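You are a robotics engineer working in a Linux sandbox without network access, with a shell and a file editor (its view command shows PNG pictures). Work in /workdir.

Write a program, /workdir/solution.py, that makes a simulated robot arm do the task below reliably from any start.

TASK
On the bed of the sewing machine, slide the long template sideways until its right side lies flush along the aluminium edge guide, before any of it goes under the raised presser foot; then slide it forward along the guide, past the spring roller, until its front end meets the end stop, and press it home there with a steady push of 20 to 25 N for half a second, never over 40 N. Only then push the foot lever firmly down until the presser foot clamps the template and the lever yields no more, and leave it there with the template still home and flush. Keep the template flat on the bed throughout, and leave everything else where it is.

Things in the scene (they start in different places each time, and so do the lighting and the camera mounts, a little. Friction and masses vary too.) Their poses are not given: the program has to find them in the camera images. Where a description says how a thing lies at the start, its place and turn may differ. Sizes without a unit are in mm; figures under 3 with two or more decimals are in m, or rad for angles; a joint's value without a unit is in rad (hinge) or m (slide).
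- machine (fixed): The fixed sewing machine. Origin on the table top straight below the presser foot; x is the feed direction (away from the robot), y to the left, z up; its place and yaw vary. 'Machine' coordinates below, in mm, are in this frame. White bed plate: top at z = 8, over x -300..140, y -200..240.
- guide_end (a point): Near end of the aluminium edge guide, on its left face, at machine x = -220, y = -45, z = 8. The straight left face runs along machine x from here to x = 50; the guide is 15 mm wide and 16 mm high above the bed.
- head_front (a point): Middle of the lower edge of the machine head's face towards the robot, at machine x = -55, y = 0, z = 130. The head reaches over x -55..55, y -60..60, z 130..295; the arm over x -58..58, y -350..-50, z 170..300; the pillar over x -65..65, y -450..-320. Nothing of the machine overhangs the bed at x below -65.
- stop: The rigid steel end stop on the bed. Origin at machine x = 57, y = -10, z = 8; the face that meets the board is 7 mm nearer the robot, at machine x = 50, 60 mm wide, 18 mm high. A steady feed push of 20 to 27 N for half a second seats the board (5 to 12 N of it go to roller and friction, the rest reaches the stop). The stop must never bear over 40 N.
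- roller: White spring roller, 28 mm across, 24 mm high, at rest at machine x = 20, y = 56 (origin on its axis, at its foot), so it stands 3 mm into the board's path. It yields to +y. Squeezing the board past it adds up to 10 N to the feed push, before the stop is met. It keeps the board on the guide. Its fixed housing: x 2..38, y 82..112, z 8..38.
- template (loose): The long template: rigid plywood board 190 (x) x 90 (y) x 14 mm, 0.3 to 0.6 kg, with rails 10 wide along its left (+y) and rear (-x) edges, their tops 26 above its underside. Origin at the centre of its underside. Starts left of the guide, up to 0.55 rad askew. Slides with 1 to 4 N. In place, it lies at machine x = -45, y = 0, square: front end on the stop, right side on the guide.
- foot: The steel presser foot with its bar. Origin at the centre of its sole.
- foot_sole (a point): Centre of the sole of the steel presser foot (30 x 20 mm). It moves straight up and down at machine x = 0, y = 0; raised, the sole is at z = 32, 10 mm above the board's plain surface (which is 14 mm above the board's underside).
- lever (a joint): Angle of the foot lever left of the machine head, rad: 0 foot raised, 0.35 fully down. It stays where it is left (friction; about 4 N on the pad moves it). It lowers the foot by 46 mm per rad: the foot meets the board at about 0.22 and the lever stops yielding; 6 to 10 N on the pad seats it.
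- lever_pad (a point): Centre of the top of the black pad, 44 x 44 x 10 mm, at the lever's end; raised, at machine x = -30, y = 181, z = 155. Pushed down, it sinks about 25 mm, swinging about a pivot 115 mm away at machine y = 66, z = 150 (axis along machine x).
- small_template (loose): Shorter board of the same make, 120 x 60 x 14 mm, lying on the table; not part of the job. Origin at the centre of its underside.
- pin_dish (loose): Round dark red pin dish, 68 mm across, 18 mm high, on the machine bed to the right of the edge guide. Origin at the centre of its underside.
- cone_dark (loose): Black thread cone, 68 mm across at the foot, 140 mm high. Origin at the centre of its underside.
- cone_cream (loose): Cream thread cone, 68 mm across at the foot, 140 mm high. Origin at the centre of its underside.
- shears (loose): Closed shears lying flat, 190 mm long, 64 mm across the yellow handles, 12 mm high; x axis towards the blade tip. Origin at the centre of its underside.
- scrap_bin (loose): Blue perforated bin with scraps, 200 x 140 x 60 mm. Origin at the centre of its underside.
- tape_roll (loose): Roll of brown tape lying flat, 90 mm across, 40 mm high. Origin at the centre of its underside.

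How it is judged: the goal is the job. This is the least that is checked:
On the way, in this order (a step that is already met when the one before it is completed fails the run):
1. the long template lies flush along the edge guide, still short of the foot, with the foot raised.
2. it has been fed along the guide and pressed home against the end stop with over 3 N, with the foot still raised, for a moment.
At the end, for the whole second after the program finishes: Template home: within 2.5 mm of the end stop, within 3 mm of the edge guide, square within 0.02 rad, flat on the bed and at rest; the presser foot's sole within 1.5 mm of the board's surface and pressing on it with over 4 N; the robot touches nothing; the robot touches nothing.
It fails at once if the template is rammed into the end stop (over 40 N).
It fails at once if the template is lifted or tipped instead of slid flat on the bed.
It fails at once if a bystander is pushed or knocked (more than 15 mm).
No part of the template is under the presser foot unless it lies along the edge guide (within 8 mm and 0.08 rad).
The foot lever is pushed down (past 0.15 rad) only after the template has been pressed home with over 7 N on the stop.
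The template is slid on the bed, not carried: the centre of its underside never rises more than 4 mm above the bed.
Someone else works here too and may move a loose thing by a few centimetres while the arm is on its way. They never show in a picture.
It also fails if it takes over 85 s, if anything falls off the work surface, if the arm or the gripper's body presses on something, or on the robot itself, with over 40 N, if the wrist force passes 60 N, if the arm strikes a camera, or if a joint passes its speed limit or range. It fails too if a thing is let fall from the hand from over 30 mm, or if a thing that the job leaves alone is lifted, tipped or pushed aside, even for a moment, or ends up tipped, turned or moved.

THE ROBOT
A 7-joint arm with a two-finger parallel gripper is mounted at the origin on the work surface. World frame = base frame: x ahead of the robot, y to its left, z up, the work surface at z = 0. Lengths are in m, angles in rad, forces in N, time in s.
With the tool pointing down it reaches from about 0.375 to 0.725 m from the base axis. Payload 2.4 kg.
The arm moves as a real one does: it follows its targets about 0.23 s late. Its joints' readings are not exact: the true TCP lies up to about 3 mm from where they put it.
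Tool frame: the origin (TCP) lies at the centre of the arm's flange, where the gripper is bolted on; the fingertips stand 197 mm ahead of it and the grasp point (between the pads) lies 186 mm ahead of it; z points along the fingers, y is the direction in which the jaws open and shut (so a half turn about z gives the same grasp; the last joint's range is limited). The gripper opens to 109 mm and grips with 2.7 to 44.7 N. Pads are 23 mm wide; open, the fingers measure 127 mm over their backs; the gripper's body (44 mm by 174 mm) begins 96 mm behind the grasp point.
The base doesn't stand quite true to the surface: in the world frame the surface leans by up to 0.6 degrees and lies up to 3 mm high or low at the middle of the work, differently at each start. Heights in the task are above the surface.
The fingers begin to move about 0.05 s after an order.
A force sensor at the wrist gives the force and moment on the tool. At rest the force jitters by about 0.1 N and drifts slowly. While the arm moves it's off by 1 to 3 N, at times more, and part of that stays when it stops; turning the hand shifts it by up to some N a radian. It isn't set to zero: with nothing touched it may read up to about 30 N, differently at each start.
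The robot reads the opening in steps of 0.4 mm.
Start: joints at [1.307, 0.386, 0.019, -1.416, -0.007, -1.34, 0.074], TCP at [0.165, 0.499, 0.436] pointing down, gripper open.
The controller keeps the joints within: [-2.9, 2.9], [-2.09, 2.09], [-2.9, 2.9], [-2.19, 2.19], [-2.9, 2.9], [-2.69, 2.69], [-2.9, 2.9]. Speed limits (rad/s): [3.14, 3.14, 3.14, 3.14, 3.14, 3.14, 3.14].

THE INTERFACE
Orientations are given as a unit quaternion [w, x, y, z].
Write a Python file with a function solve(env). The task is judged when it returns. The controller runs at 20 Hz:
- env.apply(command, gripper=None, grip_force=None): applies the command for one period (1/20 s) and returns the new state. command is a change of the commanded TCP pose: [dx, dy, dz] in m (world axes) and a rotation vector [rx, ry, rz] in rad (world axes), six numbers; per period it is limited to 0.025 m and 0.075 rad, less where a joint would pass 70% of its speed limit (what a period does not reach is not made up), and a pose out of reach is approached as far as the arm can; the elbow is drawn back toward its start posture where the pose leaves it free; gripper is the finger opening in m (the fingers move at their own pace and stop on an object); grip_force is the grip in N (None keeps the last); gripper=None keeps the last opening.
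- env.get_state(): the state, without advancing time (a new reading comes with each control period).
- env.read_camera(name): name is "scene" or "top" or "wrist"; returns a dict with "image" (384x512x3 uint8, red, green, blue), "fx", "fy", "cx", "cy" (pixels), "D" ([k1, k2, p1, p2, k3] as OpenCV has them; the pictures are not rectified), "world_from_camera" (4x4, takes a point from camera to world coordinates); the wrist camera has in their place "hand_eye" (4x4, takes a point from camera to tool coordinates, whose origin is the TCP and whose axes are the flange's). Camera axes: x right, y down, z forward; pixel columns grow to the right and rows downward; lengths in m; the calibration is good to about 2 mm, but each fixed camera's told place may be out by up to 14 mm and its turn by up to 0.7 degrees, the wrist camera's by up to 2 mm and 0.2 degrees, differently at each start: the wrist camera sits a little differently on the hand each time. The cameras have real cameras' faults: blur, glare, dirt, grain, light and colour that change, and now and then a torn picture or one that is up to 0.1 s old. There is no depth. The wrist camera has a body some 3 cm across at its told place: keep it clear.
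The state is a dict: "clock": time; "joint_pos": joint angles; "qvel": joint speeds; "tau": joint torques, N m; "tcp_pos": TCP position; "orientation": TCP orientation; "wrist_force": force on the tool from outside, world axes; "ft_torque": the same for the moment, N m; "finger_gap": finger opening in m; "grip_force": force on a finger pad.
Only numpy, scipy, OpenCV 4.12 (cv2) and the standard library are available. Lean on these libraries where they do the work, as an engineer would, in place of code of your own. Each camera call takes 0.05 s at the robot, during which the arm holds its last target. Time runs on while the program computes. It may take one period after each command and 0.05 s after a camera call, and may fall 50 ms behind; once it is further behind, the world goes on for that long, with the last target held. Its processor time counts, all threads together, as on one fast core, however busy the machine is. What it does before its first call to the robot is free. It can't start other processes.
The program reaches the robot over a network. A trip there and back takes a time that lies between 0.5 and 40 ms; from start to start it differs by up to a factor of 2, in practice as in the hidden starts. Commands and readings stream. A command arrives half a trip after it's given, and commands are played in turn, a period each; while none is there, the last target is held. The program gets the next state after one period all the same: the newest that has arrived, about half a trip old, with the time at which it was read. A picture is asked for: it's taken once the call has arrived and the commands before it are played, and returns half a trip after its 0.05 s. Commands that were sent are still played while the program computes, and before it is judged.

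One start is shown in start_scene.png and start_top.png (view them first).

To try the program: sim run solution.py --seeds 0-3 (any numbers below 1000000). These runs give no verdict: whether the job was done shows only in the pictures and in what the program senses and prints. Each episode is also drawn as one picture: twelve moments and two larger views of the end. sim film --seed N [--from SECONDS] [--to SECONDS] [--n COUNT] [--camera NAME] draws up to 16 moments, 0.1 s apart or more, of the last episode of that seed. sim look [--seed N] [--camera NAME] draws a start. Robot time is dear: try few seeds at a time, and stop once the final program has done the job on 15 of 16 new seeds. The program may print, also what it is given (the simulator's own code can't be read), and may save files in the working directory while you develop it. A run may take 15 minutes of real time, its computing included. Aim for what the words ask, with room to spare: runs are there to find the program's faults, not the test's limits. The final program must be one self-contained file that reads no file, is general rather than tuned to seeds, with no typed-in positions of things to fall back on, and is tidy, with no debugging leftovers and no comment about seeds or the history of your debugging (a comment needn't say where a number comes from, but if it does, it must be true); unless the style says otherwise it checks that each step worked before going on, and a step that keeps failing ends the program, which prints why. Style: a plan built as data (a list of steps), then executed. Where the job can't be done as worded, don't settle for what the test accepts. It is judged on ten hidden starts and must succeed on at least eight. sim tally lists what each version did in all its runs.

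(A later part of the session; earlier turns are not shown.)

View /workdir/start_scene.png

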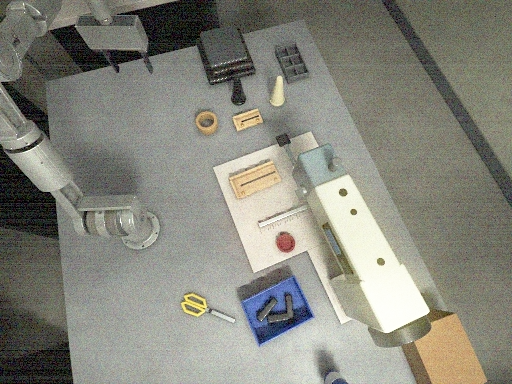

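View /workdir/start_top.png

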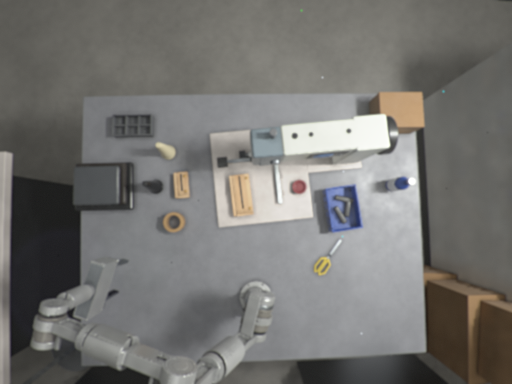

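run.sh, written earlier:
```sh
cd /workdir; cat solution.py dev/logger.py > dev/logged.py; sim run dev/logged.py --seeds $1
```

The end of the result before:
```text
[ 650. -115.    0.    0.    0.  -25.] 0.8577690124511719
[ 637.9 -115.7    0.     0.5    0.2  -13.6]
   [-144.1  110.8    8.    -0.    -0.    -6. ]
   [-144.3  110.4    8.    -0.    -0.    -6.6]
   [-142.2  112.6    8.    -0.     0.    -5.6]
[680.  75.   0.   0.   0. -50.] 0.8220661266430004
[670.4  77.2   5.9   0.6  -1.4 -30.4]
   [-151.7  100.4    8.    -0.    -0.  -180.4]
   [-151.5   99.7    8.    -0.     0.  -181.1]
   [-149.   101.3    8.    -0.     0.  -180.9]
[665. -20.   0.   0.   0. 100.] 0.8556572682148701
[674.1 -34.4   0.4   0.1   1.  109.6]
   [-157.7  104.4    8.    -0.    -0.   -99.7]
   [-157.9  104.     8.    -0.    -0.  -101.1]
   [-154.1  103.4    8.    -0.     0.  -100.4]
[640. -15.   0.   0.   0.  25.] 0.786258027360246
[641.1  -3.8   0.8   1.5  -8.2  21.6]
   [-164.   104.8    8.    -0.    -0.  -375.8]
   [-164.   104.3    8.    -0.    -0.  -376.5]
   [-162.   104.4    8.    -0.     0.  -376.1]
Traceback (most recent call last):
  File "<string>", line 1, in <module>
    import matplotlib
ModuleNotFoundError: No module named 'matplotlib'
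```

```bash
cd /workdir; bash dev/run.sh 0
cat > dev/tr.py <<'E'
import sys,pickle,glob,numpy as np
np.set_printoptions(precision=2,suppress=True,linewidth=170,floatmode='fixed')
f=sys.argv[1] if sys.argv[1]!='-' else sorted(glob.glob('data/r_*'))[-1]
log,sh=pickle.load(open(f,'rb'));k=int(sys.argv[2]);names=sys.argv[3:]
for l in log[::k]:
    if l['who'][0] in names:
        Mi=np.linalg.inv(l['machine'])
        print('%.2f'%l['clock'],'/'.join(l['who'][:2]).ljust(24),(Mi@l['tip'])[:3,3]*1e3,(Mi[:3,:3]@(l['target']-l['tip'])[:3,3])*1e3,Mi[:3,:3]@(l['wrist_force']-l['zero']),'%.1f %.1f'%(l['finger_gap']*1e3,l['grip_force']))
E
python3 dev/tr.py - 2 grip_rail slide_to_guide
```

```text
seed 0: stopped at 85.00 s: out of time (85.0 s, 0.29 s of it while the program computed)
  peaks (forces smoothed over 0.04 s; joint_speed as a share of its limit): {'wrist_N': 31.24, 'joint_speed': 0.25}
  printed:
      0.0 s  find the machine
      0.5 s  find the template
      template at x -151.3 mm, y 100.0 mm, yaw -0.180 rad
      4.0 s  slide it flush along the guide
      template at x -118.5 mm, y -1.7 mm, yaw -0.000 rad
     23.8 s  feed it and press it home
      failed: push does not settle at 22.5 N
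     46.3 s  feed it and press it home
      template at x -45.6 mm, y -1.4 mm, yaw -0.006 rad
      failed: push does not settle at 22.5 N
     68.0 s  feed it and press it home
      template at x -45.6 mm, y -1.5 mm, yaw -0.004 rad
    /workdir/data/r_1799224196174.pkl
seed 0 drawn, picture: /workdir/pics/film_6_0.png
1 run
6.20 grip_rail/travel         [-183.65  146.23   68.41] [-0.46 -0.26  0.52] [-0.07  0.26 -0.12] 36.1 0.0
6.30 grip_rail/travel         [-183.90  146.11   68.18] [-0.59 -0.08 -2.66] [-0.33 -0.00 -0.12] 36.1 0.0
6.40 grip_rail/travel         [-184.12  146.12   67.22] [-1.25  0.05 -9.52] [-0.14  0.10 -0.18] 36.1 0.0
6.50 grip_rail/travel         [-184.25  146.36   64.33] [ -2.10  -0.04 -15.35] [-0.65  0.04  0.11] 36.1 0.0
6.60 grip_rail/travel         [-185.21  146.43   57.76] [ -1.81   0.00 -14.83] [-0.35 -0.28 -0.13] 36.1 0.0
6.70 grip_rail/travel         [-186.27  146.41   50.73] [-0.86  0.04 -8.73] [0.82 0.19 0.14] 36.1 0.0
6.80 grip_rail/travel         [-186.91  146.37   46.03] [-0.22  0.08 -4.03] [-0.42  0.04 -0.30] 36.1 0.0
6.90 grip_rail/travel         [-187.11  146.37   43.75] [-0.02  0.08 -1.75] [-0.42  0.11  0.51] 36.1 0.0
7.00 grip_rail/travel         [-187.18  146.38   42.72] [ 0.05  0.07 -0.72] [-0.23  0.45 -0.04] 36.1 0.0
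7.10 grip_rail/travel         [-187.22  146.37   42.24] [ 0.09  0.08 -0.24] [-0.17  0.42  0.02] 36.1 0.0
7.20 grip_rail/travel         [-187.29  146.35   41.88] [0.16 0.10 0.12] [-0.18  0.41 -0.11] 36.1 0.0
7.30 grip_rail/travel         [-187.39  146.31   41.56] [0.25 0.14 0.44] [-0.03  0.25 -0.17] 36.1 0.0
7.40 grip_rail/touch          [-187.46  146.27   41.28] [ 0.08  0.04 -0.12] [ 0.11 -0.20  0.17] 36.1 0.0
7.50 grip_rail/touch          [-187.51  146.24   40.97] [ 0.12  0.06 -0.60] [ 0.22 -0.31  0.07] 36.1 0.0
7.60 grip_rail/touch          [-187.49  146.25   40.59] [ 0.10  0.05 -1.03] [ 0.22 -0.12 -0.05] 36.1 0.0
7.70 grip_rail/touch          [-187.43  146.30   40.18] [ 0.05  0.00 -1.42] [ 0.19 -0.04 -0.07] 36.1 0.0
7.80 grip_rail/touch          [-187.35  146.36   39.76] [-0.03 -0.05 -1.80] [ 0.42  0.20 -0.04] 36.1 0.0
7.90 grip_rail/touch          [-187.25  146.42   39.34] [-0.13 -0.11 -2.17] [0.17 0.16 0.08] 36.1 0.0
8.00 grip_rail/touch          [-187.15  146.49   38.92] [-0.24 -0.18 -2.56] [ 0.07 -0.09  0.07] 36.1 0.0
8.10 grip_rail/touch          [-187.06  146.53   38.33] [-0.32 -0.22 -2.77] [0.39 0.19 0.32] 36.1 0.0
8.20 grip_rail/touch          [-187.15  146.49   37.31] [-0.24 -0.18 -2.54] [ 0.00 -0.10  0.13] 36.1 0.0
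8.30 grip_rail/touch          [-187.23  146.44   36.27] [-0.16 -0.13 -2.31] [ 0.26 -0.27  0.10] 36.1 0.0
8.40 grip_rail/touch          [-187.27  146.42   35.30] [-0.11 -0.11 -2.14] [-0.05 -0.40  0.32] 36.1 0.0
8.50 grip_rail/touch          [-187.30  146.39   34.40] [-0.09 -0.09 -2.04] [ 0.24 -0.05  0.10] 36.1 0.0
8.60 grip_rail/touch          [-187.31  146.38   33.55] [-0.08 -0.07 -1.98] [ 0.15 -0.32  0.00] 36.1 0.0
8.70 grip_rail/touch          [-187.32  146.38   32.72] [-0.07 -0.07 -1.96] [ 0.08 -0.33  0.11] 36.1 0.0
8.80 grip_rail/touch          [-187.33  146.38   31.91] [-0.06 -0.07 -1.94] [ 0.26 -0.15 -0.00] 36.1 0.0
8.90 grip_rail/touch          [-187.32  146.36   31.11] [-0.07 -0.06 -1.94] [-0.04 -0.27 -0.09] 36.1 0.0
9.00 grip_rail/touch          [-187.32  146.37   30.30] [-0.07 -0.07 -1.94] [-0.06 -0.42  0.26] 36.1 0.0
9.10 grip_rail/touch          [-187.33  146.37   29.50] [-0.06 -0.07 -1.94] [-0.24 -0.23  0.05] 36.1 0.0
9.20 grip_rail/touch          [-187.33  146.37   28.70] [-0.06 -0.06 -1.94] [ 0.06 -0.44 -0.00] 36.1 0.0
9.30 grip_rail/touch          [-187.32  146.38   27.91] [-0.06 -0.08 -1.95] [ 0.05 -0.35  0.10] 36.1 0.0
9.40 grip_rail/touch          [-187.33  146.37   27.10] [-0.06 -0.06 -1.94] [ 0.04 -0.24  0.22] 36.1 0.0
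9.50 grip_rail/touch          [-187.33  146.37   26.30] [-0.06 -0.07 -1.94] [-0.09 -0.23 -0.09] 36.1 0.0
9.60 grip_rail/touch          [-187.33  146.37   25.50] [-0.06 -0.07 -1.94] [ 0.32 -0.42  0.40] 36.1 0.0
9.70 grip_rail/touch          [-187.33  146.37   24.70] [-0.06 -0.06 -1.93] [ 0.07 -0.40  0.10] 36.1 0.0
9.80 grip_rail/touch          [-187.33  146.38   23.90] [-0.06 -0.07 -1.94] [ 0.07 -0.22  0.05] 36.1 0.0
9.90 grip_rail/touch          [-187.32  146.37   23.11] [-0.07 -0.06 -1.94] [-0.17 -0.12  0.06] 36.1 0.0
10.00 grip_rail/touch          [-187.33  146.36   22.58] [-0.05 -0.06 -2.22] [-0.02 -0.12  3.03] 36.1 1.4
10.10 grip_rail/wait           [-187.36  146.36   22.52] [-0.03 -0.05 -0.72] [-0.16  0.28  7.34] 36.1 3.5
10.20 grip_rail/wait           [-187.34  146.35   22.51] [-0.05 -0.05 -0.71] [-0.60  0.14  8.23] 36.1 4.0
10.30 grip_rail/wait           [-187.35  146.35   22.49] [-0.04 -0.05 -0.69] [-0.72  0.10  9.14] 36.1 4.4
10.40 grip_rail/glide          [-187.35  146.36   21.99] [-0.03 -0.05 -0.68] [-0.71  0.36  9.60] 36.1 4.7
10.50 grip_rail/glide          [-187.36  146.36   21.99] [-0.02 -0.06  0.21] [-0.57  0.52 10.35] 36.1 5.0
10.60 grip_rail/glide          [-187.37  146.35   21.98] [-0.02 -0.04  1.58] [ 0.12  0.80 10.66] 36.1 5.1
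10.70 grip_rail/glide          [-187.37  146.35   22.00] [-0.02 -0.05  1.81] [0.16 0.52 8.25] 36.1 4.0
10.80 grip_rail/glide          [-187.36  146.35   22.02] [-0.03 -0.05  1.79] [-0.09  0.29  6.14] 36.1 3.0
10.90 grip_rail/glide          [-187.35  146.35   22.04] [-0.04 -0.05  1.78] [0.03 0.32 5.46] 36.1 2.5
11.00 grip_rail/glide          [-187.36  146.35   22.06] [-0.03 -0.05  1.76] [0.41 0.15 3.26] 36.1 1.6
11.10 grip_rail/tare           [-187.56  146.28   22.14] [0.18 0.03 1.68] [ 0.28 -0.53  0.14] 36.1 0.1
11.20 grip_rail/tare           [-187.83  146.06   22.47] [0.45 0.25 1.34] [-0.19 -0.06 -0.19] 36.1 0.0
11.30 grip_rail/tare           [-187.64  146.15   23.07] [0.25 0.16 0.74] [-0.24 -0.42  0.05] 36.1 0.0
11.40 grip_rail/jaws           [-187.48  146.23   23.53] [0.09 0.07 0.28] [-0.09 -0.02  0.09] 35.7 0.0
11.50 grip_rail/jaws           [-187.36  146.32   23.83] [-0.02 -0.01 -0.01] [-0.06  0.20 -0.41] 26.0 0.0
11.60 grip_rail/jaws           [-187.29  146.38   23.99] [-0.10 -0.07 -0.17] [-0.07  0.16 -0.07] 11.6 0.0
11.70 grip_rail/jaws           [-187.41  146.11   24.02] [ 0.02  0.19 -0.20] [ 0.08 -0.19 -0.28] 9.7 30.0
11.80 grip_rail/jaws           [-187.41  146.12   24.02] [ 0.02  0.18 -0.20] [ 0.28 -0.03 -0.12] 9.7 30.0
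11.90 grip_rail/jaws           [-187.40  146.12   24.02] [ 0.02  0.18 -0.21] [ 0.26 -0.18 -0.42] 9.7 30.0
12.00 grip_rail/jaws           [-187.41  146.12   24.02] [ 0.02  0.18 -0.21] [ 0.14 -0.11 -0.34] 9.7 30.0
12.10 grip_rail/jaws           [-187.41  146.11   24.02] [ 0.03  0.19 -0.21] [ 0.09 -0.26 -0.64] 9.7 30.0
12.47 slide_to_guide/glide     [-187.41  146.12   24.02] [ 0.02  0.19 -0.21] [-0.05 -0.01 -0.59] 9.7 30.0
12.57 slide_to_guide/glide     [-187.40  146.11   24.03] [ 0.13 -0.25 -0.21] [ 0.12 -0.08 -0.72] 9.7 30.0
12.68 slide_to_guide/glide     [-187.42  146.11   24.02] [ 0.45 -1.54 -0.21] [-0.03  0.07 -0.92] 9.7 30.0
12.78 slide_to_guide/glide     [-187.50  146.01   24.03] [ 1.04 -3.50 -0.21] [-0.03  0.27 -1.12] 9.7 30.0
12.88 slide_to_guide/glide     [-187.30  145.33   24.02] [ 1.51 -5.58 -0.20] [-0.52  1.03 -0.80] 9.7 30.0
12.97 slide_to_guide/glide     [-186.55  143.14   24.01] [ 1.60 -6.79 -0.17] [ 0.32  0.52 -0.98] 9.7 30.0
13.07 slide_to_guide/glide     [-185.78  140.02   23.99] [ 1.79 -7.62 -0.15] [ 0.50  1.00 -1.61] 9.7 30.0
13.18 slide_to_guide/glide     [-184.93  136.38   23.97] [ 2.03 -8.42 -0.12] [-0.08  0.85 -1.55] 9.7 30.0
13.28 slide_to_guide/glide     [-183.97  132.33   23.96] [ 2.26 -9.22 -0.10] [-0.35  0.86 -2.81] 9.7 30.0
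13.38 slide_to_guide/glide     [-182.88  127.92   23.98] [ 2.44 -9.99 -0.11] [ 0.02  1.17 -2.49] 9.7 30.0
13.47 slide_to_guide/glide     [-181.68  123.14   24.03] [  2.57 -10.67  -0.15] [-0.58  0.90 -1.95] 9.7 30.0
13.57 slide_to_guide/glide     [-180.42  118.04   24.07] [  2.69 -11.23  -0.17] [ 0.07  0.51 -2.67] 9.7 30.0
13.68 slide_to_guide/glide     [-179.09  112.68   24.10] [  2.78 -11.65  -0.19] [ 0.20  0.93 -2.10] 9.7 30.0
13.78 slide_to_guide/glide     [-177.72  107.12   24.13] [  2.83 -11.93  -0.21] [-0.14  0.53 -1.75] 9.7 30.0
13.88 slide_to_guide/glide     [-176.31  101.42   24.16] [  2.84 -12.04  -0.23] [-0.57  1.04 -2.48] 9.7 30.0
13.97 slide_to_guide/glide     [-174.90   95.65   24.17] [  2.84 -12.00  -0.23] [-0.91  0.80 -1.00] 9.7 30.0
14.07 slide_to_guide/glide     [-173.49   89.91   24.20] [  2.79 -11.83  -0.24] [ 0.23  1.17 -1.75] 9.7 30.0
14.18 slide_to_guide/glide     [-172.11   84.24   24.20] [  2.71 -11.50  -0.23] [-0.26  1.25 -2.20] 9.7 30.0
14.28 slide_to_guide/glide     [-170.76   78.72   24.21] [  2.59 -11.00  -0.24] [ 0.06  0.45 -2.57] 9.7 30.0
14.38 slide_to_guide/glide     [-169.46   73.43   24.23] [  2.43 -10.37  -0.25] [ 0.14  0.27 -2.16] 9.7 30.0
14.47 slide_to_guide/glide     [-168.25   68.45   24.24] [ 2.25 -9.58 -0.25] [ 0.08  0.89 -2.35] 9.7 30.0
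14.57 slide_to_guide/glide     [-167.13   63.82   24.25] [ 2.03 -8.64 -0.25] [ 0.02  0.62 -2.36] 9.7 30.0
14.68 slide_to_guide/glide     [-166.10   59.64   24.26] [ 1.76 -7.54 -0.25] [ 0.09  1.03 -2.75] 9.7 30.0
14.78 slide_to_guide/glide     [-165.22   55.98   24.27] [ 1.46 -6.30 -0.25] [ 0.28  0.79 -2.01] 9.7 30.0
14.88 slide_to_guide/glide     [-164.51   52.89   24.28] [ 1.17 -4.90 -0.26] [ 0.09  0.47 -2.93] 9.7 30.0
14.97 slide_to_guide/glide     [-163.98   50.46   24.29] [ 0.86 -3.35 -0.27] [-0.20  1.14 -2.63] 9.7 30.0
15.07 slide_to_guide/glide     [-163.69   48.82   24.29] [ 0.60 -1.82 -0.27] [-0.17  0.95 -2.25] 9.7 30.0
15.18 slide_to_guide/glide     [-163.67   48.05   24.28] [ 0.57 -1.05 -0.26] [-0.19  1.01 -2.25] 9.7 30.0
15.28 slide_to_guide/glide     [-163.74   47.88   24.28] [ 0.65 -0.88 -0.26] [ 0.00  0.85 -2.39] 9.7 30.0
15.38 slide_to_guide/glide     [-163.70   47.54   24.32] [ 0.60 -0.54 -0.29] [ 0.06  0.84 -2.42] 9.7 30.0
15.47 slide_to_guide/jaws      [-163.50   47.03   24.37] [ 0.40 -0.03 -0.34] [-0.43  1.08 -2.24] 10.1 9.9
15.57 slide_to_guide/touch     [-163.49   46.47   24.42] [ 0.39  0.33 -0.39] [-0.13  0.57 -2.21] 10.1 10.0
15.68 slide_to_guide/touch     [-163.31   46.16   24.45] [ 0.21  0.24 -0.42] [ 0.50  0.88 -2.50] 10.1 10.0
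15.78 slide_to_guide/touch     [-163.26   46.02   24.48] [ 0.16 -0.02 -0.46] [ 0.17  1.08 -2.79] 10.1 10.0
15.88 slide_to_guide/touch     [-163.24   45.93   24.51] [ 0.14 -0.33 -0.49] [ 0.16  1.00 -2.44] 10.1 10.0
15.97 slide_to_guide/touch     [-163.18   45.77   24.55] [ 0.08 -0.57 -0.52] [ 0.00  1.35 -2.64] 10.1 10.0
16.07 slide_to_guide/touch     [-163.13   45.55   24.57] [ 0.03 -0.75 -0.55] [ 0.10  1.08 -2.48] 10.1 10.0
16.18 slide_to_guide/touch     [-163.04   45.27   24.61] [-0.06 -0.87 -0.58] [ 0.03  1.08 -2.58] 10.1 10.0
16.27 slide_to_guide/touch     [-162.97   45.01   24.63] [-0.13 -1.01 -0.61] [ 0.11  0.99 -2.55] 10.1 10.0
16.38 slide_to_guide/touch     [-162.90   44.73   24.66] [-0.19 -1.13 -0.64] [-0.21  0.80 -2.75] 10.1 10.0
16.48 slide_to_guide/touch     [-162.85   44.49   24.68] [-0.25 -1.29 -0.65] [ 0.00  1.22 -2.71] 10.1 10.0
16.57 slide_to_guide/touch     [-162.78   44.24   24.71] [-0.32 -1.44 -0.69] [ 0.02  1.07 -2.75] 10.1 10.0
16.68 slide_to_guide/touch     [-162.73   44.01   24.73] [-0.37 -1.61 -0.71] [ 0.03  1.17 -2.61] 10.1 10.0
16.77 slide_to_guide/touch     [-162.66   43.78   24.75] [-0.44 -1.78 -0.73] [-0.04  1.12 -2.73] 10.1 10.0
16.88 slide_to_guide/touch     [-162.69   43.41   24.69] [-0.41 -1.81 -0.67] [ 0.27  1.15 -2.70] 10.1 10.0
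16.98 slide_to_guide/touch     [-162.70   42.78   24.60] [-0.40 -1.58 -0.58] [ 0.01  0.85 -2.69] 10.1 10.0
17.07 slide_to_guide/touch     [-162.68   42.17   24.51] [-0.42 -1.37 -0.48] [ 0.20  1.07 -2.45] 10.1 10.0
17.18 slide_to_guide/touch     [-162.63   41.63   24.44] [-0.46 -1.23 -0.42] [ 0.10  1.10 -2.44] 10.1 10.0
17.27 slide_to_guide/touch     [-162.57   41.15   24.39] [-0.52 -1.15 -0.36] [ 0.20  1.01 -2.62] 10.1 10.0
17.38 slide_to_guide/touch     [-162.53   40.71   24.33] [-0.57 -1.11 -0.31] [ 0.17  0.78 -2.74] 10.1 10.0
17.48 slide_to_guide/touch     [-162.49   40.31   24.29] [-0.61 -1.11 -0.26] [ 0.13  1.09 -2.77] 10.1 10.0
17.57 slide_to_guide/touch     [-162.43   39.93   24.25] [-0.67 -1.13 -0.23] [-0.21  0.83 -2.87] 10.1 10.0
17.68 slide_to_guide/touch     [-162.58   39.44   24.23] [-0.52 -1.04 -0.21] [-0.11  0.91 -2.85] 10.1 10.0
17.77 slide_to_guide/touch     [-162.76   38.98   24.18] [-0.34 -0.98 -0.16] [ 0.09  1.15 -2.66] 10.1 10.0
17.88 slide_to_guide/touch     [-162.90   38.56   24.13] [-0.20 -0.96 -0.11] [ 0.12  1.20 -2.72] 10.1 10.0
17.98 slide_to_guide/touch     [-162.98   38.15   24.09] [-0.11 -0.95 -0.06] [-0.02  1.31 -2.23] 10.1 10.0
18.07 slide_to_guide/touch     [-163.05   37.73   24.04] [-0.05 -0.93 -0.01] [ 0.33  1.30 -2.20] 10.1 10.0
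18.18 slide_to_guide/touch     [-163.12   37.31   23.99] [ 0.02 -0.91  0.03] [ 0.38  1.13 -2.56] 10.1 10.0
18.27 slide_to_guide/touch     [-163.18   36.89   23.94] [ 0.08 -0.89  0.08] [ 0.10  1.06 -2.40] 10.1 10.0
18.38 slide_to_guide/touch     [-163.21   36.52   23.91] [ 0.12 -0.92  0.11] [ 0.28  1.31 -2.11] 10.1 10.0
18.48 slide_to_guide/touch     [-163.21   36.50   23.89] [ 0.11 -1.30  0.13] [ 0.55  1.66 -2.10] 10.1 10.0
18.57 slide_to_guide/touch     [-163.19   36.46   23.85] [ 0.09 -1.66  0.17] [ 0.42  2.25 -1.71] 10.1 10.0
18.68 slide_to_guide/touch     [-163.13   36.37   23.81] [ 0.03 -1.97  0.22] [ 0.74  2.92 -1.84] 10.1 10.0
18.77 slide_to_guide/touch     [-163.02   36.21   23.81] [-0.07 -2.21  0.21] [ 0.60  3.55 -1.98] 10.1 10.0
18.88 slide_to_guide/touch     [-163.02   36.17   23.98] [-0.08 -2.57  0.04] [ 0.69  4.47 -2.16] 10.1 10.0
18.98 slide_to_guide/touch     [-163.00   36.13   24.13] [-0.10 -2.93 -0.11] [ 0.68  5.22 -2.18] 10.1 10.0
19.07 slide_to_guide/touch     [-162.93   36.07   24.24] [-0.17 -3.27 -0.22] [ 1.08  5.89 -2.11] 10.1 10.0
19.18 slide_to_guide/touch     [-162.91   36.05   24.28] [-0.19 -3.65 -0.26] [ 1.03  6.79 -2.00] 10.1 10.0
19.27 slide_to_guide/touch     [-162.86   36.02   24.32] [-0.24 -4.02 -0.30] [ 0.96  6.96 -1.89] 10.1 10.0
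19.38 slide_to_guide/touch     [-162.85   36.02   24.34] [-0.24 -4.42 -0.32] [ 0.88  7.28 -2.00] 10.1 10.0
19.48 slide_to_guide/press     [-162.83   36.01   24.37] [-0.26 -3.50 -0.34] [ 1.03  7.51 -2.08] 10.1 10.0
19.57 slide_to_guide/press     [-162.83   36.00   24.36] [-0.27 -3.51 -0.34] [ 1.27  7.78 -1.86] 10.1 10.0
19.68 slide_to_guide/press     [-162.82   35.99   24.37] [-0.27 -3.52 -0.35] [ 1.19  7.75 -1.87] 10.1 10.0
19.77 slide_to_guide/press     [-162.83   35.99   24.37] [-0.27 -3.54 -0.35] [ 1.13  7.96 -1.72] 10.1 10.0
19.88 slide_to_guide/press     [-162.81   35.99   24.38] [-0.28 -3.55 -0.36] [ 1.09  8.00 -1.66] 10.1 10.0
19.98 slide_to_guide/press     [-162.82   35.98   24.38] [-0.28 -3.55 -0.36] [ 1.26  8.04 -1.73] 10.1 10.0
20.07 slide_to_guide/press     [-162.81   35.98   24.38] [-0.28 -3.56 -0.36] [ 1.32  8.35 -1.63] 10.1 10.0
20.18 slide_to_guide/glide     [-162.81   35.98   24.38] [-0.29 -3.54 -0.36] [ 1.56  8.43 -1.44] 10.1 10.0
20.27 slide_to_guide/glide     [-162.81   35.97   24.38] [-0.29 -3.37 -0.36] [ 1.29  8.40 -1.63] 10.1 10.0
20.38 slide_to_guide/glide     [-162.81   35.98   24.39] [-0.29 -3.27 -0.36] [ 1.39  8.50 -1.62] 10.1 10.0
```

```bash
cd /workdir; python3 dev/tr.py - 4 feed press_home withdraw | head -130
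```

View /workdir/pics/film_6_0.png

```text
20.48 withdraw/jaws            [-162.81   35.97   24.39] [-0.28 -3.26 -0.36] [ 1.45  8.51 -1.64] 9.7 30.1
20.68 withdraw/jaws            [-163.46   29.67   24.76] [ 0.37  3.04 -0.74] [ 0.43  0.74 -0.44] 26.8 0.0
20.88 withdraw/jaws            [-162.72   27.90   24.79] [-0.37  4.81 -0.77] [0.27 0.41 0.17] 35.7 0.0
21.07 withdraw/glide           [-162.55   30.14   24.73] [-0.55  2.57 -0.71] [ 0.49  0.53 -0.06] 36.1 0.0
21.27 withdraw/glide           [-163.34   33.84   24.65] [ 0.24 -1.13 -0.63] [0.29 0.93 0.29] 36.1 0.0
21.48 withdraw/glide           [-163.66   34.17   24.62] [ 0.57 -1.46  5.64] [0.05 1.04 0.14] 36.1 0.0
21.68 withdraw/glide           [-164.78   33.61   33.39] [ 1.69 -0.90 29.51] [-0.27  0.91 -0.55] 36.1 0.0
24.02 feed/travel              [-255.02   -0.04  240.03] [  1.06   0.37 -13.26] [-0.21  0.13 -0.02] 0.4 0.0
24.22 feed/travel              [-253.10    1.50  222.67] [  3.36   0.43 -43.37] [0.42 0.15 1.56] 0.4 0.0
24.42 feed/travel              [-248.56    3.65  178.88] [  4.11   0.30 -58.99] [ 0.05 -0.47  1.15] 0.4 0.0
24.62 feed/travel              [-243.43    4.93  124.27] [  3.20   0.62 -51.85] [0.92 0.13 0.35] 0.4 0.0
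24.82 feed/travel              [-240.30    5.67   80.68] [  1.27   0.33 -21.68] [-0.53 -0.34 -1.53] 0.4 0.0
25.02 feed/travel              [-238.84    4.37   63.91] [-0.19  1.63 -4.91] [-0.03 -0.57 -0.38] 0.4 0.0
25.22 feed/travel              [-238.93    6.52   60.25] [-0.10 -0.52 -1.25] [ 0.24 -0.49  0.12] 0.4 0.0
25.42 feed/travel              [-239.20    6.62   59.40] [ 0.17 -0.62 -0.40] [ 0.20 -0.02 -0.09] 0.4 0.0
25.62 feed/glide               [-239.34    6.10   58.95] [ 0.15  0.49 -1.85] [ 0.13 -0.02 -0.04] 0.4 0.0
25.82 feed/glide               [-238.59    6.21   56.13] [-0.58  0.26 -7.60] [-0.43 -0.02  0.11] 0.4 0.0
26.02 feed/glide               [-238.78    6.00   47.92] [ -0.33   0.31 -11.22] [-0.35 -0.02  0.33] 0.4 0.0
26.22 feed/glide               [-238.85    5.82   36.72] [ -0.22   0.33 -11.85] [-0.51  0.44 -0.58] 0.4 0.0
26.42 feed/glide               [-238.86    5.65   25.50] [-0.18  0.38 -9.20] [ 0.29 -0.37  0.01] 0.4 0.0
26.62 feed/glide               [-238.89    5.51   17.47] [-0.14  0.49 -3.47] [-0.46  0.27 -0.11] 0.4 0.0
26.82 feed/glide               [-238.82    5.46   14.58] [-0.21  0.54 -0.58] [-0.12 -0.06 -0.04] 0.4 0.0
27.02 feed/glide               [-238.87    5.42   13.96] [-0.16  0.58  0.04] [ 0.09 -0.13  0.15] 0.4 0.0
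27.22 feed/glide               [-239.19    5.19   13.58] [2.74 0.81 0.42] [-0.07  0.15 -0.14] 0.4 0.0
27.42 feed/glide               [-236.72    5.30   13.41] [6.76 0.70 0.59] [-0.29  0.17  0.16] 0.4 0.0
27.62 feed/glide               [-230.05    6.14   13.66] [ 8.66 -0.14  0.34] [-0.22  0.46  0.15] 0.4 0.0
27.82 feed/glide               [-221.80    5.82   13.70] [9.21 0.18 0.30] [-1.62  0.53  1.20] 0.4 0.7
28.02 feed/glide               [-213.50    5.72   13.62] [8.10 0.28 0.38] [-0.99  0.82  0.37] 0.4 0.6
28.22 feed/glide               [-206.37    5.66   13.62] [4.69 0.34 0.38] [-1.61  1.12 -0.43] 0.4 0.5
28.42 feed/glide               [-202.56    5.56   13.67] [1.68 0.44 0.33] [-1.51  1.01 -0.33] 0.4 0.5
28.62 feed/glide               [-200.38    5.43   13.82] [2.06 0.57 0.18] [-0.92  0.80 -0.99] 0.4 0.4
28.82 feed/glide               [-197.83    5.35   13.86] [3.60 0.65 0.14] [-1.35  0.89 -1.02] 0.4 0.5
29.02 feed/glide               [-193.79    4.90   13.97] [4.74 1.10 0.03] [-1.11  1.57  0.15] 0.4 0.6
29.22 feed/glide               [-188.76    4.92   13.95] [5.51 1.08 0.05] [-1.17  0.30 -0.14] 0.4 0.6
29.42 feed/glide               [-185.52    4.88   13.62] [8.25 1.12 0.38] [-7.32  0.76  7.80] 0.4 3.5
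29.62 feed/glide               [-178.67    4.87   13.72] [7.10 1.13 0.28] [-5.07  1.31  2.91] 0.4 2.2
29.82 feed/glide               [-172.22    4.92   13.74] [5.60 1.08 0.26] [-4.31  1.05  3.09] 0.4 2.0
30.02 feed/glide               [-167.02    5.07   13.75] [4.15 0.93 0.25] [-4.02  0.10  2.57] 0.4 2.0
30.22 feed/glide               [-163.21    5.22   13.76] [2.43 0.78 0.24] [-3.97 -0.21  2.76] 0.4 1.9
30.42 feed/glide               [-161.09    5.30   13.77] [0.59 0.70 0.23] [-3.58 -0.16  2.40] 0.4 1.9
30.62 press_home/glide         [-160.51    5.37   13.78] [0.01 0.63 0.22] [-3.90 -0.26  2.73] 0.4 1.9
30.82 press_home/glide         [-160.44    5.43   13.77] [-2.28  0.57  0.23] [-3.69 -0.77  2.60] 0.4 1.8
31.02 press_home/glide         [-160.44    5.55   13.52] [-3.06  0.45  0.48] [-1.80 -0.31  1.64] 0.4 0.8
31.22 press_home/glide         [-161.67    5.78   13.18] [-1.83  0.22  0.82] [0.20 0.11 0.12] 0.4 0.0
31.42 press_home/tare          [-162.63    5.65   13.60] [-0.87  0.35  0.40] [ 0.20  0.05 -0.02] 0.4 0.0
31.62 press_home/press         [-163.03    5.57   13.79] [-0.47  0.43  0.21] [-0.01 -0.11 -0.00] 0.4 0.0
31.82 press_home/press         [-163.23    5.46   13.79] [0.33 0.54 0.21] [0.23 0.07 0.11] 0.4 0.0
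32.02 press_home/press         [-163.49    5.41   13.75] [1.20 0.59 0.25] [0.08 0.06 0.14] 0.4 0.0
32.22 press_home/press         [-162.79    5.70   14.17] [ 1.09  0.30 -0.17] [ 0.06  0.04 -0.08] 0.4 0.0
32.42 press_home/press         [-161.52    6.15   14.81] [ 0.43 -0.15 -0.81] [-0.20  0.24  0.07] 0.4 0.0
32.62 press_home/press         [-160.89    5.72   14.31] [ 0.39  0.28 -0.31] [-0.04 -0.26 -0.03] 0.4 0.0
32.82 press_home/press         [-160.52    5.39   13.93] [0.61 0.61 0.07] [-0.83  0.33  0.93] 0.4 0.4
33.02 press_home/press         [-160.41    5.29   13.79] [1.08 0.71 0.21] [-3.10  0.84  2.81] 0.4 1.3
33.22 press_home/press         [-160.05    4.99   13.74] [1.24 1.01 0.26] [-3.98  0.57  4.56] 0.4 2.1
33.42 press_home/press         [-159.17    4.78   13.73] [0.85 1.22 0.27] [-4.37 -0.16  4.33] 0.4 2.2
33.62 press_home/press         [-158.39    4.92   13.72] [0.55 1.08 0.28] [-4.21 -0.24  3.67] 0.4 2.1
33.82 press_home/press         [-157.77    5.10   13.74] [0.42 0.90 0.26] [-3.88 -0.50  3.69] 0.4 2.0
34.02 press_home/press         [-157.23    5.29   13.75] [0.37 0.71 0.25] [-4.40 -0.53  3.54] 0.4 2.0
34.22 press_home/press         [-156.72    5.44   13.76] [0.35 0.56 0.24] [-4.31 -0.48  3.09] 0.4 2.0
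34.42 press_home/press         [-156.23    5.50   13.76] [0.35 0.50 0.24] [-4.20 -0.58  3.00] 0.4 2.0
34.62 press_home/press         [-155.72    5.51   13.77] [0.33 0.49 0.23] [-3.99 -0.30  2.85] 0.4 1.9
34.82 press_home/press         [-155.22    5.50   13.78] [0.33 0.50 0.22] [-3.98 -0.26  2.87] 0.4 1.9
35.02 press_home/press         [-154.73    5.46   13.78] [0.33 0.54 0.22] [-3.82 -0.33  2.35] 0.4 1.9
35.22 press_home/press         [-154.23    5.43   13.79] [0.34 0.57 0.21] [-3.98 -0.30  2.34] 0.4 1.9
35.42 press_home/press         [-153.73    5.42   13.79] [0.33 0.58 0.21] [-3.97 -0.43  2.35] 0.4 1.9
35.62 press_home/press         [-153.24    5.44   13.80] [0.33 0.56 0.20] [-3.99 -0.50  2.38] 0.4 1.9
35.82 press_home/press         [-152.74    5.44   13.80] [0.33 0.56 0.20] [-4.09 -0.46  2.32] 0.4 1.9
36.02 press_home/press         [-152.25    5.45   13.80] [0.33 0.55 0.20] [-4.07 -0.68  2.53] 0.4 1.9
36.22 press_home/press         [-151.75    5.47   13.80] [0.33 0.53 0.20] [-3.96 -0.55  2.65] 0.4 1.9
36.42 press_home/press         [-151.27    5.48   13.80] [0.34 0.52 0.20] [-4.12 -0.18  2.36] 0.4 1.9
36.62 press_home/press         [-150.75    5.46   13.80] [0.32 0.54 0.20] [-4.05 -0.16  2.51] 0.4 1.9
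36.82 press_home/press         [-150.25    5.45   13.81] [0.31 0.55 0.19] [-3.81 -0.48  2.33] 0.4 1.8
37.02 press_home/press         [-149.76    5.44   13.81] [0.31 0.56 0.19] [-3.67 -0.29  2.39] 0.4 1.8
37.22 press_home/press         [-149.26    5.42   13.81] [0.31 0.58 0.19] [-3.69 -0.62  2.47] 0.4 1.8
37.42 press_home/press         [-149.10    5.41   13.77] [0.66 0.59 0.23] [-4.94 -0.36  3.74] 0.4 2.4
37.62 press_home/press         [-149.05    5.41   13.74] [1.07 0.59 0.26] [-6.04 -0.49  5.07] 0.4 3.0
37.82 press_home/press         [-149.02    5.41   13.72] [1.47 0.59 0.28] [-7.16 -0.48  6.40] 0.4 3.5
38.02 press_home/press         [-149.00    5.40   13.71] [1.85 0.60 0.29] [-8.18 -0.38  7.45] 0.4 4.0
38.22 press_home/press         [-148.97    5.40   13.69] [2.21 0.60 0.31] [-8.96 -0.55  8.61] 0.4 4.5
38.42 press_home/press         [-148.95    5.40   13.68] [2.54 0.60 0.32] [-9.76 -0.37  9.71] 0.4 4.9
38.62 press_home/press         [-148.93    5.40   13.66] [2.86 0.60 0.34] [-10.57  -0.24  10.47] 0.4 5.2
38.82 press_home/press         [-148.92    5.39   13.64] [3.17 0.61 0.36] [-11.19  -0.03  11.21] 0.4 5.6
39.02 press_home/press         [-148.90    5.39   13.63] [3.45 0.61 0.37] [-12.03  -0.10  12.25] 0.4 6.0
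39.22 press_home/press         [-148.89    5.39   13.63] [3.71 0.61 0.37] [-12.85   0.10  13.00] 0.4 6.3
39.42 press_home/press         [-148.88    5.39   13.62] [3.96 0.61 0.38] [-13.36   0.08  13.75] 0.4 6.6
39.62 press_home/press         [-148.87    5.38   13.61] [4.19 0.62 0.39] [-13.64   0.02  14.77] 0.4 6.9
39.82 press_home/press         [-148.86    5.38   13.61] [4.41 0.62 0.39] [-14.37   0.21  15.36] 0.4 7.2
40.02 press_home/press         [-148.85    5.38   13.59] [4.62 0.62 0.41] [-14.94   0.12  15.79] 0.4 7.4
40.22 press_home/press         [-148.83    5.38   13.60] [4.80 0.62 0.40] [-15.54   0.35  16.38] 0.4 7.7
40.42 press_home/press         [-148.83    5.38   13.59] [4.98 0.62 0.41] [-15.93   0.34  17.00] 0.4 7.9
40.62 press_home/press         [-148.82    5.38   13.59] [5.15 0.62 0.41] [-16.30   0.38  17.42] 0.4 8.1
40.82 press_home/press         [-148.81    5.39   13.59] [5.30 0.61 0.41] [-16.47   0.57  18.01] 0.4 8.3
41.02 press_home/press         [-148.81    5.38   13.58] [5.45 0.62 0.42] [-17.06   0.39  18.52] 0.4 8.5
41.22 press_home/press         [-148.81    5.38   13.51] [5.59 0.62 0.49] [-17.25   0.31  18.20] 0.4 8.6
41.42 press_home/press         [-148.80    5.39   13.49] [5.72 0.61 0.51] [-17.39   0.41  18.54] 0.4 8.6
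41.62 press_home/press         [-148.79    5.38   13.49] [5.85 0.62 0.51] [-17.78   0.49  18.81] 0.4 8.9
41.82 press_home/press         [-148.79    5.38   13.48] [5.98 0.62 0.52] [-18.14   0.35  19.18] 0.4 9.0
42.02 press_home/press         [-148.79    5.38   13.47] [6.09 0.62 0.53] [-18.20   0.60  19.35] 0.4 9.1
42.22 press_home/press         [-148.78    5.37   13.47] [6.20 0.63 0.53] [-18.65   0.69  19.84] 0.4 9.3
42.42 press_home/press         [-148.79    5.37   13.39] [6.31 0.63 0.61] [-18.77   0.33  19.47] 0.4 9.3
42.62 press_home/press         [-148.77    5.37   13.40] [6.40 0.63 0.60] [-18.86   0.47  19.91] 0.4 9.4
42.82 press_home/press         [-148.77    5.38   13.39] [6.49 0.62 0.61] [-18.90   0.55  20.02] 0.4 9.5
43.02 press_home/press         [-148.77    5.38   13.39] [6.59 0.62 0.61] [-19.45   0.53  20.52] 0.4 9.6
43.22 press_home/press         [-148.76    5.37   13.39] [6.66 0.63 0.61] [-19.52   0.35  20.88] 0.4 9.7
43.42 press_home/press         [-148.77    5.38   13.38] [6.75 0.62 0.62] [-19.70   0.48  20.88] 0.4 9.8
43.62 press_home/press         [-148.76    5.38   13.39] [6.81 0.62 0.61] [-19.73   0.44  21.34] 0.4 9.9
43.82 press_home/press         [-148.77    5.37   13.38] [6.89 0.63 0.62] [-19.96   0.70  21.47] 0.4 10.0
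44.02 press_home/press         [-148.76    5.37   13.39] [6.94 0.63 0.61] [-20.33   0.32  21.69] 0.4 10.1
44.22 press_home/press         [-148.75    5.38   13.39] [6.99 0.62 0.61] [-20.26   0.50  21.64] 0.4 10.1
44.42 press_home/press         [-148.75    5.37   13.38] [7.05 0.63 0.62] [-20.65   0.39  21.97] 0.4 10.2
44.62 press_home/press         [-148.75    5.37   13.38] [7.10 0.63 0.62] [-20.56   0.54  22.11] 0.4 10.3
44.82 press_home/press         [-148.75    5.38   13.38] [7.15 0.62 0.62] [-20.69   0.40  22.40] 0.4 10.3
45.02 press_home/press         [-148.75    5.36   13.37] [7.20 0.64 0.63] [-20.88   0.42  22.34] 0.4 10.4
45.22 press_home/press         [-148.75    5.37   13.37] [7.24 0.63 0.63] [-21.02   0.63  22.48] 0.4 10.4
45.42 withdraw/glide           [-148.74    5.38   13.38] [7.27 0.62 0.62] [-21.18   0.48  22.59] 0.4 10.5
45.62 withdraw/glide           [-148.75    5.37   13.36] [-0.13  0.63  0.64] [-21.08   0.59  23.26] 0.4 10.5
45.82 withdraw/glide           [-148.95    5.41   12.81] [-2.52  0.59  1.19] [-8.94 -0.54  9.21] 0.4 4.3
46.02 withdraw/glide           [-149.25    5.48   14.64] [-2.23  0.52 20.48] [-0.57  0.04 -1.99] 0.4 0.5
46.22 withdraw/glide           [-150.08    5.35   36.33] [-1.39  0.65 31.43] [ 0.55 -0.61  0.13] 0.4 0.0
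48.37 feed/travel              [-254.71   -0.19  240.02] [0.18 0.69 0.03] [-0.19 -0.00  0.02] 0.4 0.0
48.57 feed/travel              [-253.49   -0.47  238.83] [  8.15   1.54 -17.60] [-1.01  0.04  1.03] 0.4 0.0
48.77 feed/travel              [-243.21    1.35  218.09] [ 19.80   1.08 -41.77] [-0.63 -0.59 -0.46] 0.4 0.0
48.97 feed/travel              [-222.48    2.53  176.87] [ 25.25   1.53 -54.14] [ 1.04 -1.65  0.05] 0.4 0.0
49.17 feed/travel              [-198.90    3.54  126.43] [ 23.60   1.88 -48.60] [-0.52  0.48  0.17] 0.4 0.0
49.37 feed/travel              [-179.93    3.62   83.49] [ 13.82   2.38 -24.49] [-0.09  0.47  0.33] 0.4 0.0
49.57 feed/travel              [-169.87    2.04   64.03] [ 3.76  3.96 -5.03] [-0.26 -0.16  0.12] 0.4 0.0
49.77 feed/travel              [-167.02    4.28   60.08] [ 0.91  1.72 -1.08] [-0.38 -0.44  0.16] 0.4 0.0
49.97 feed/travel              [-166.70    6.25   59.27] [ 0.60 -0.25 -0.27] [-0.20 -0.13 -0.20] 0.4 0.0
50.17 feed/glide               [-166.66    6.85   58.99] [-0.11  0.02 -0.86] [-0.07  0.46 -0.14] 0.4 0.0
50.37 feed/glide               [-165.32    6.47   57.55] [-1.34  0.26 -6.61] [0.05 0.04 0.21] 0.4 0.0
Traceback (most recent call last):
  File "/workdir/dev/tr.py", line 8, in <module>
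    print('%.2f'%l['clock'],'/'.join(l['who'][:2]).ljust(24),(Mi@l['tip'])[:3,3]*1e3,(Mi[:3,:3]@(l['target']-l['tip'])[:3,3])*1e3,Mi[:3,:3]@(l['wrist_force']-l['zero']),'%.1f %.1f'%(l['finger_gap']*1e3,l['grip_force']))
    ~~~~~^^^^^^^^^^^^^^^^^^^^^^^^^^^^^^^^^^^^^^^^^^^^^^^^^^^^^^^^^^^^^^^^^^^^^^^^^^^^^^^^^^^^^^^^^^^^^^^^^^^^^^^^^^^^^^^^^^^^^^^^^^^^^^^^^^^^^^^^^^^^^^^^^^^^^^^^^^^^^^^^^^^^^^^^^^^^^^^^^^^^^^^^^^^^^^^^^^^^^^^^^^^^^^^^^^
BrokenPipeError: [Errno 32] Broken pipe
```

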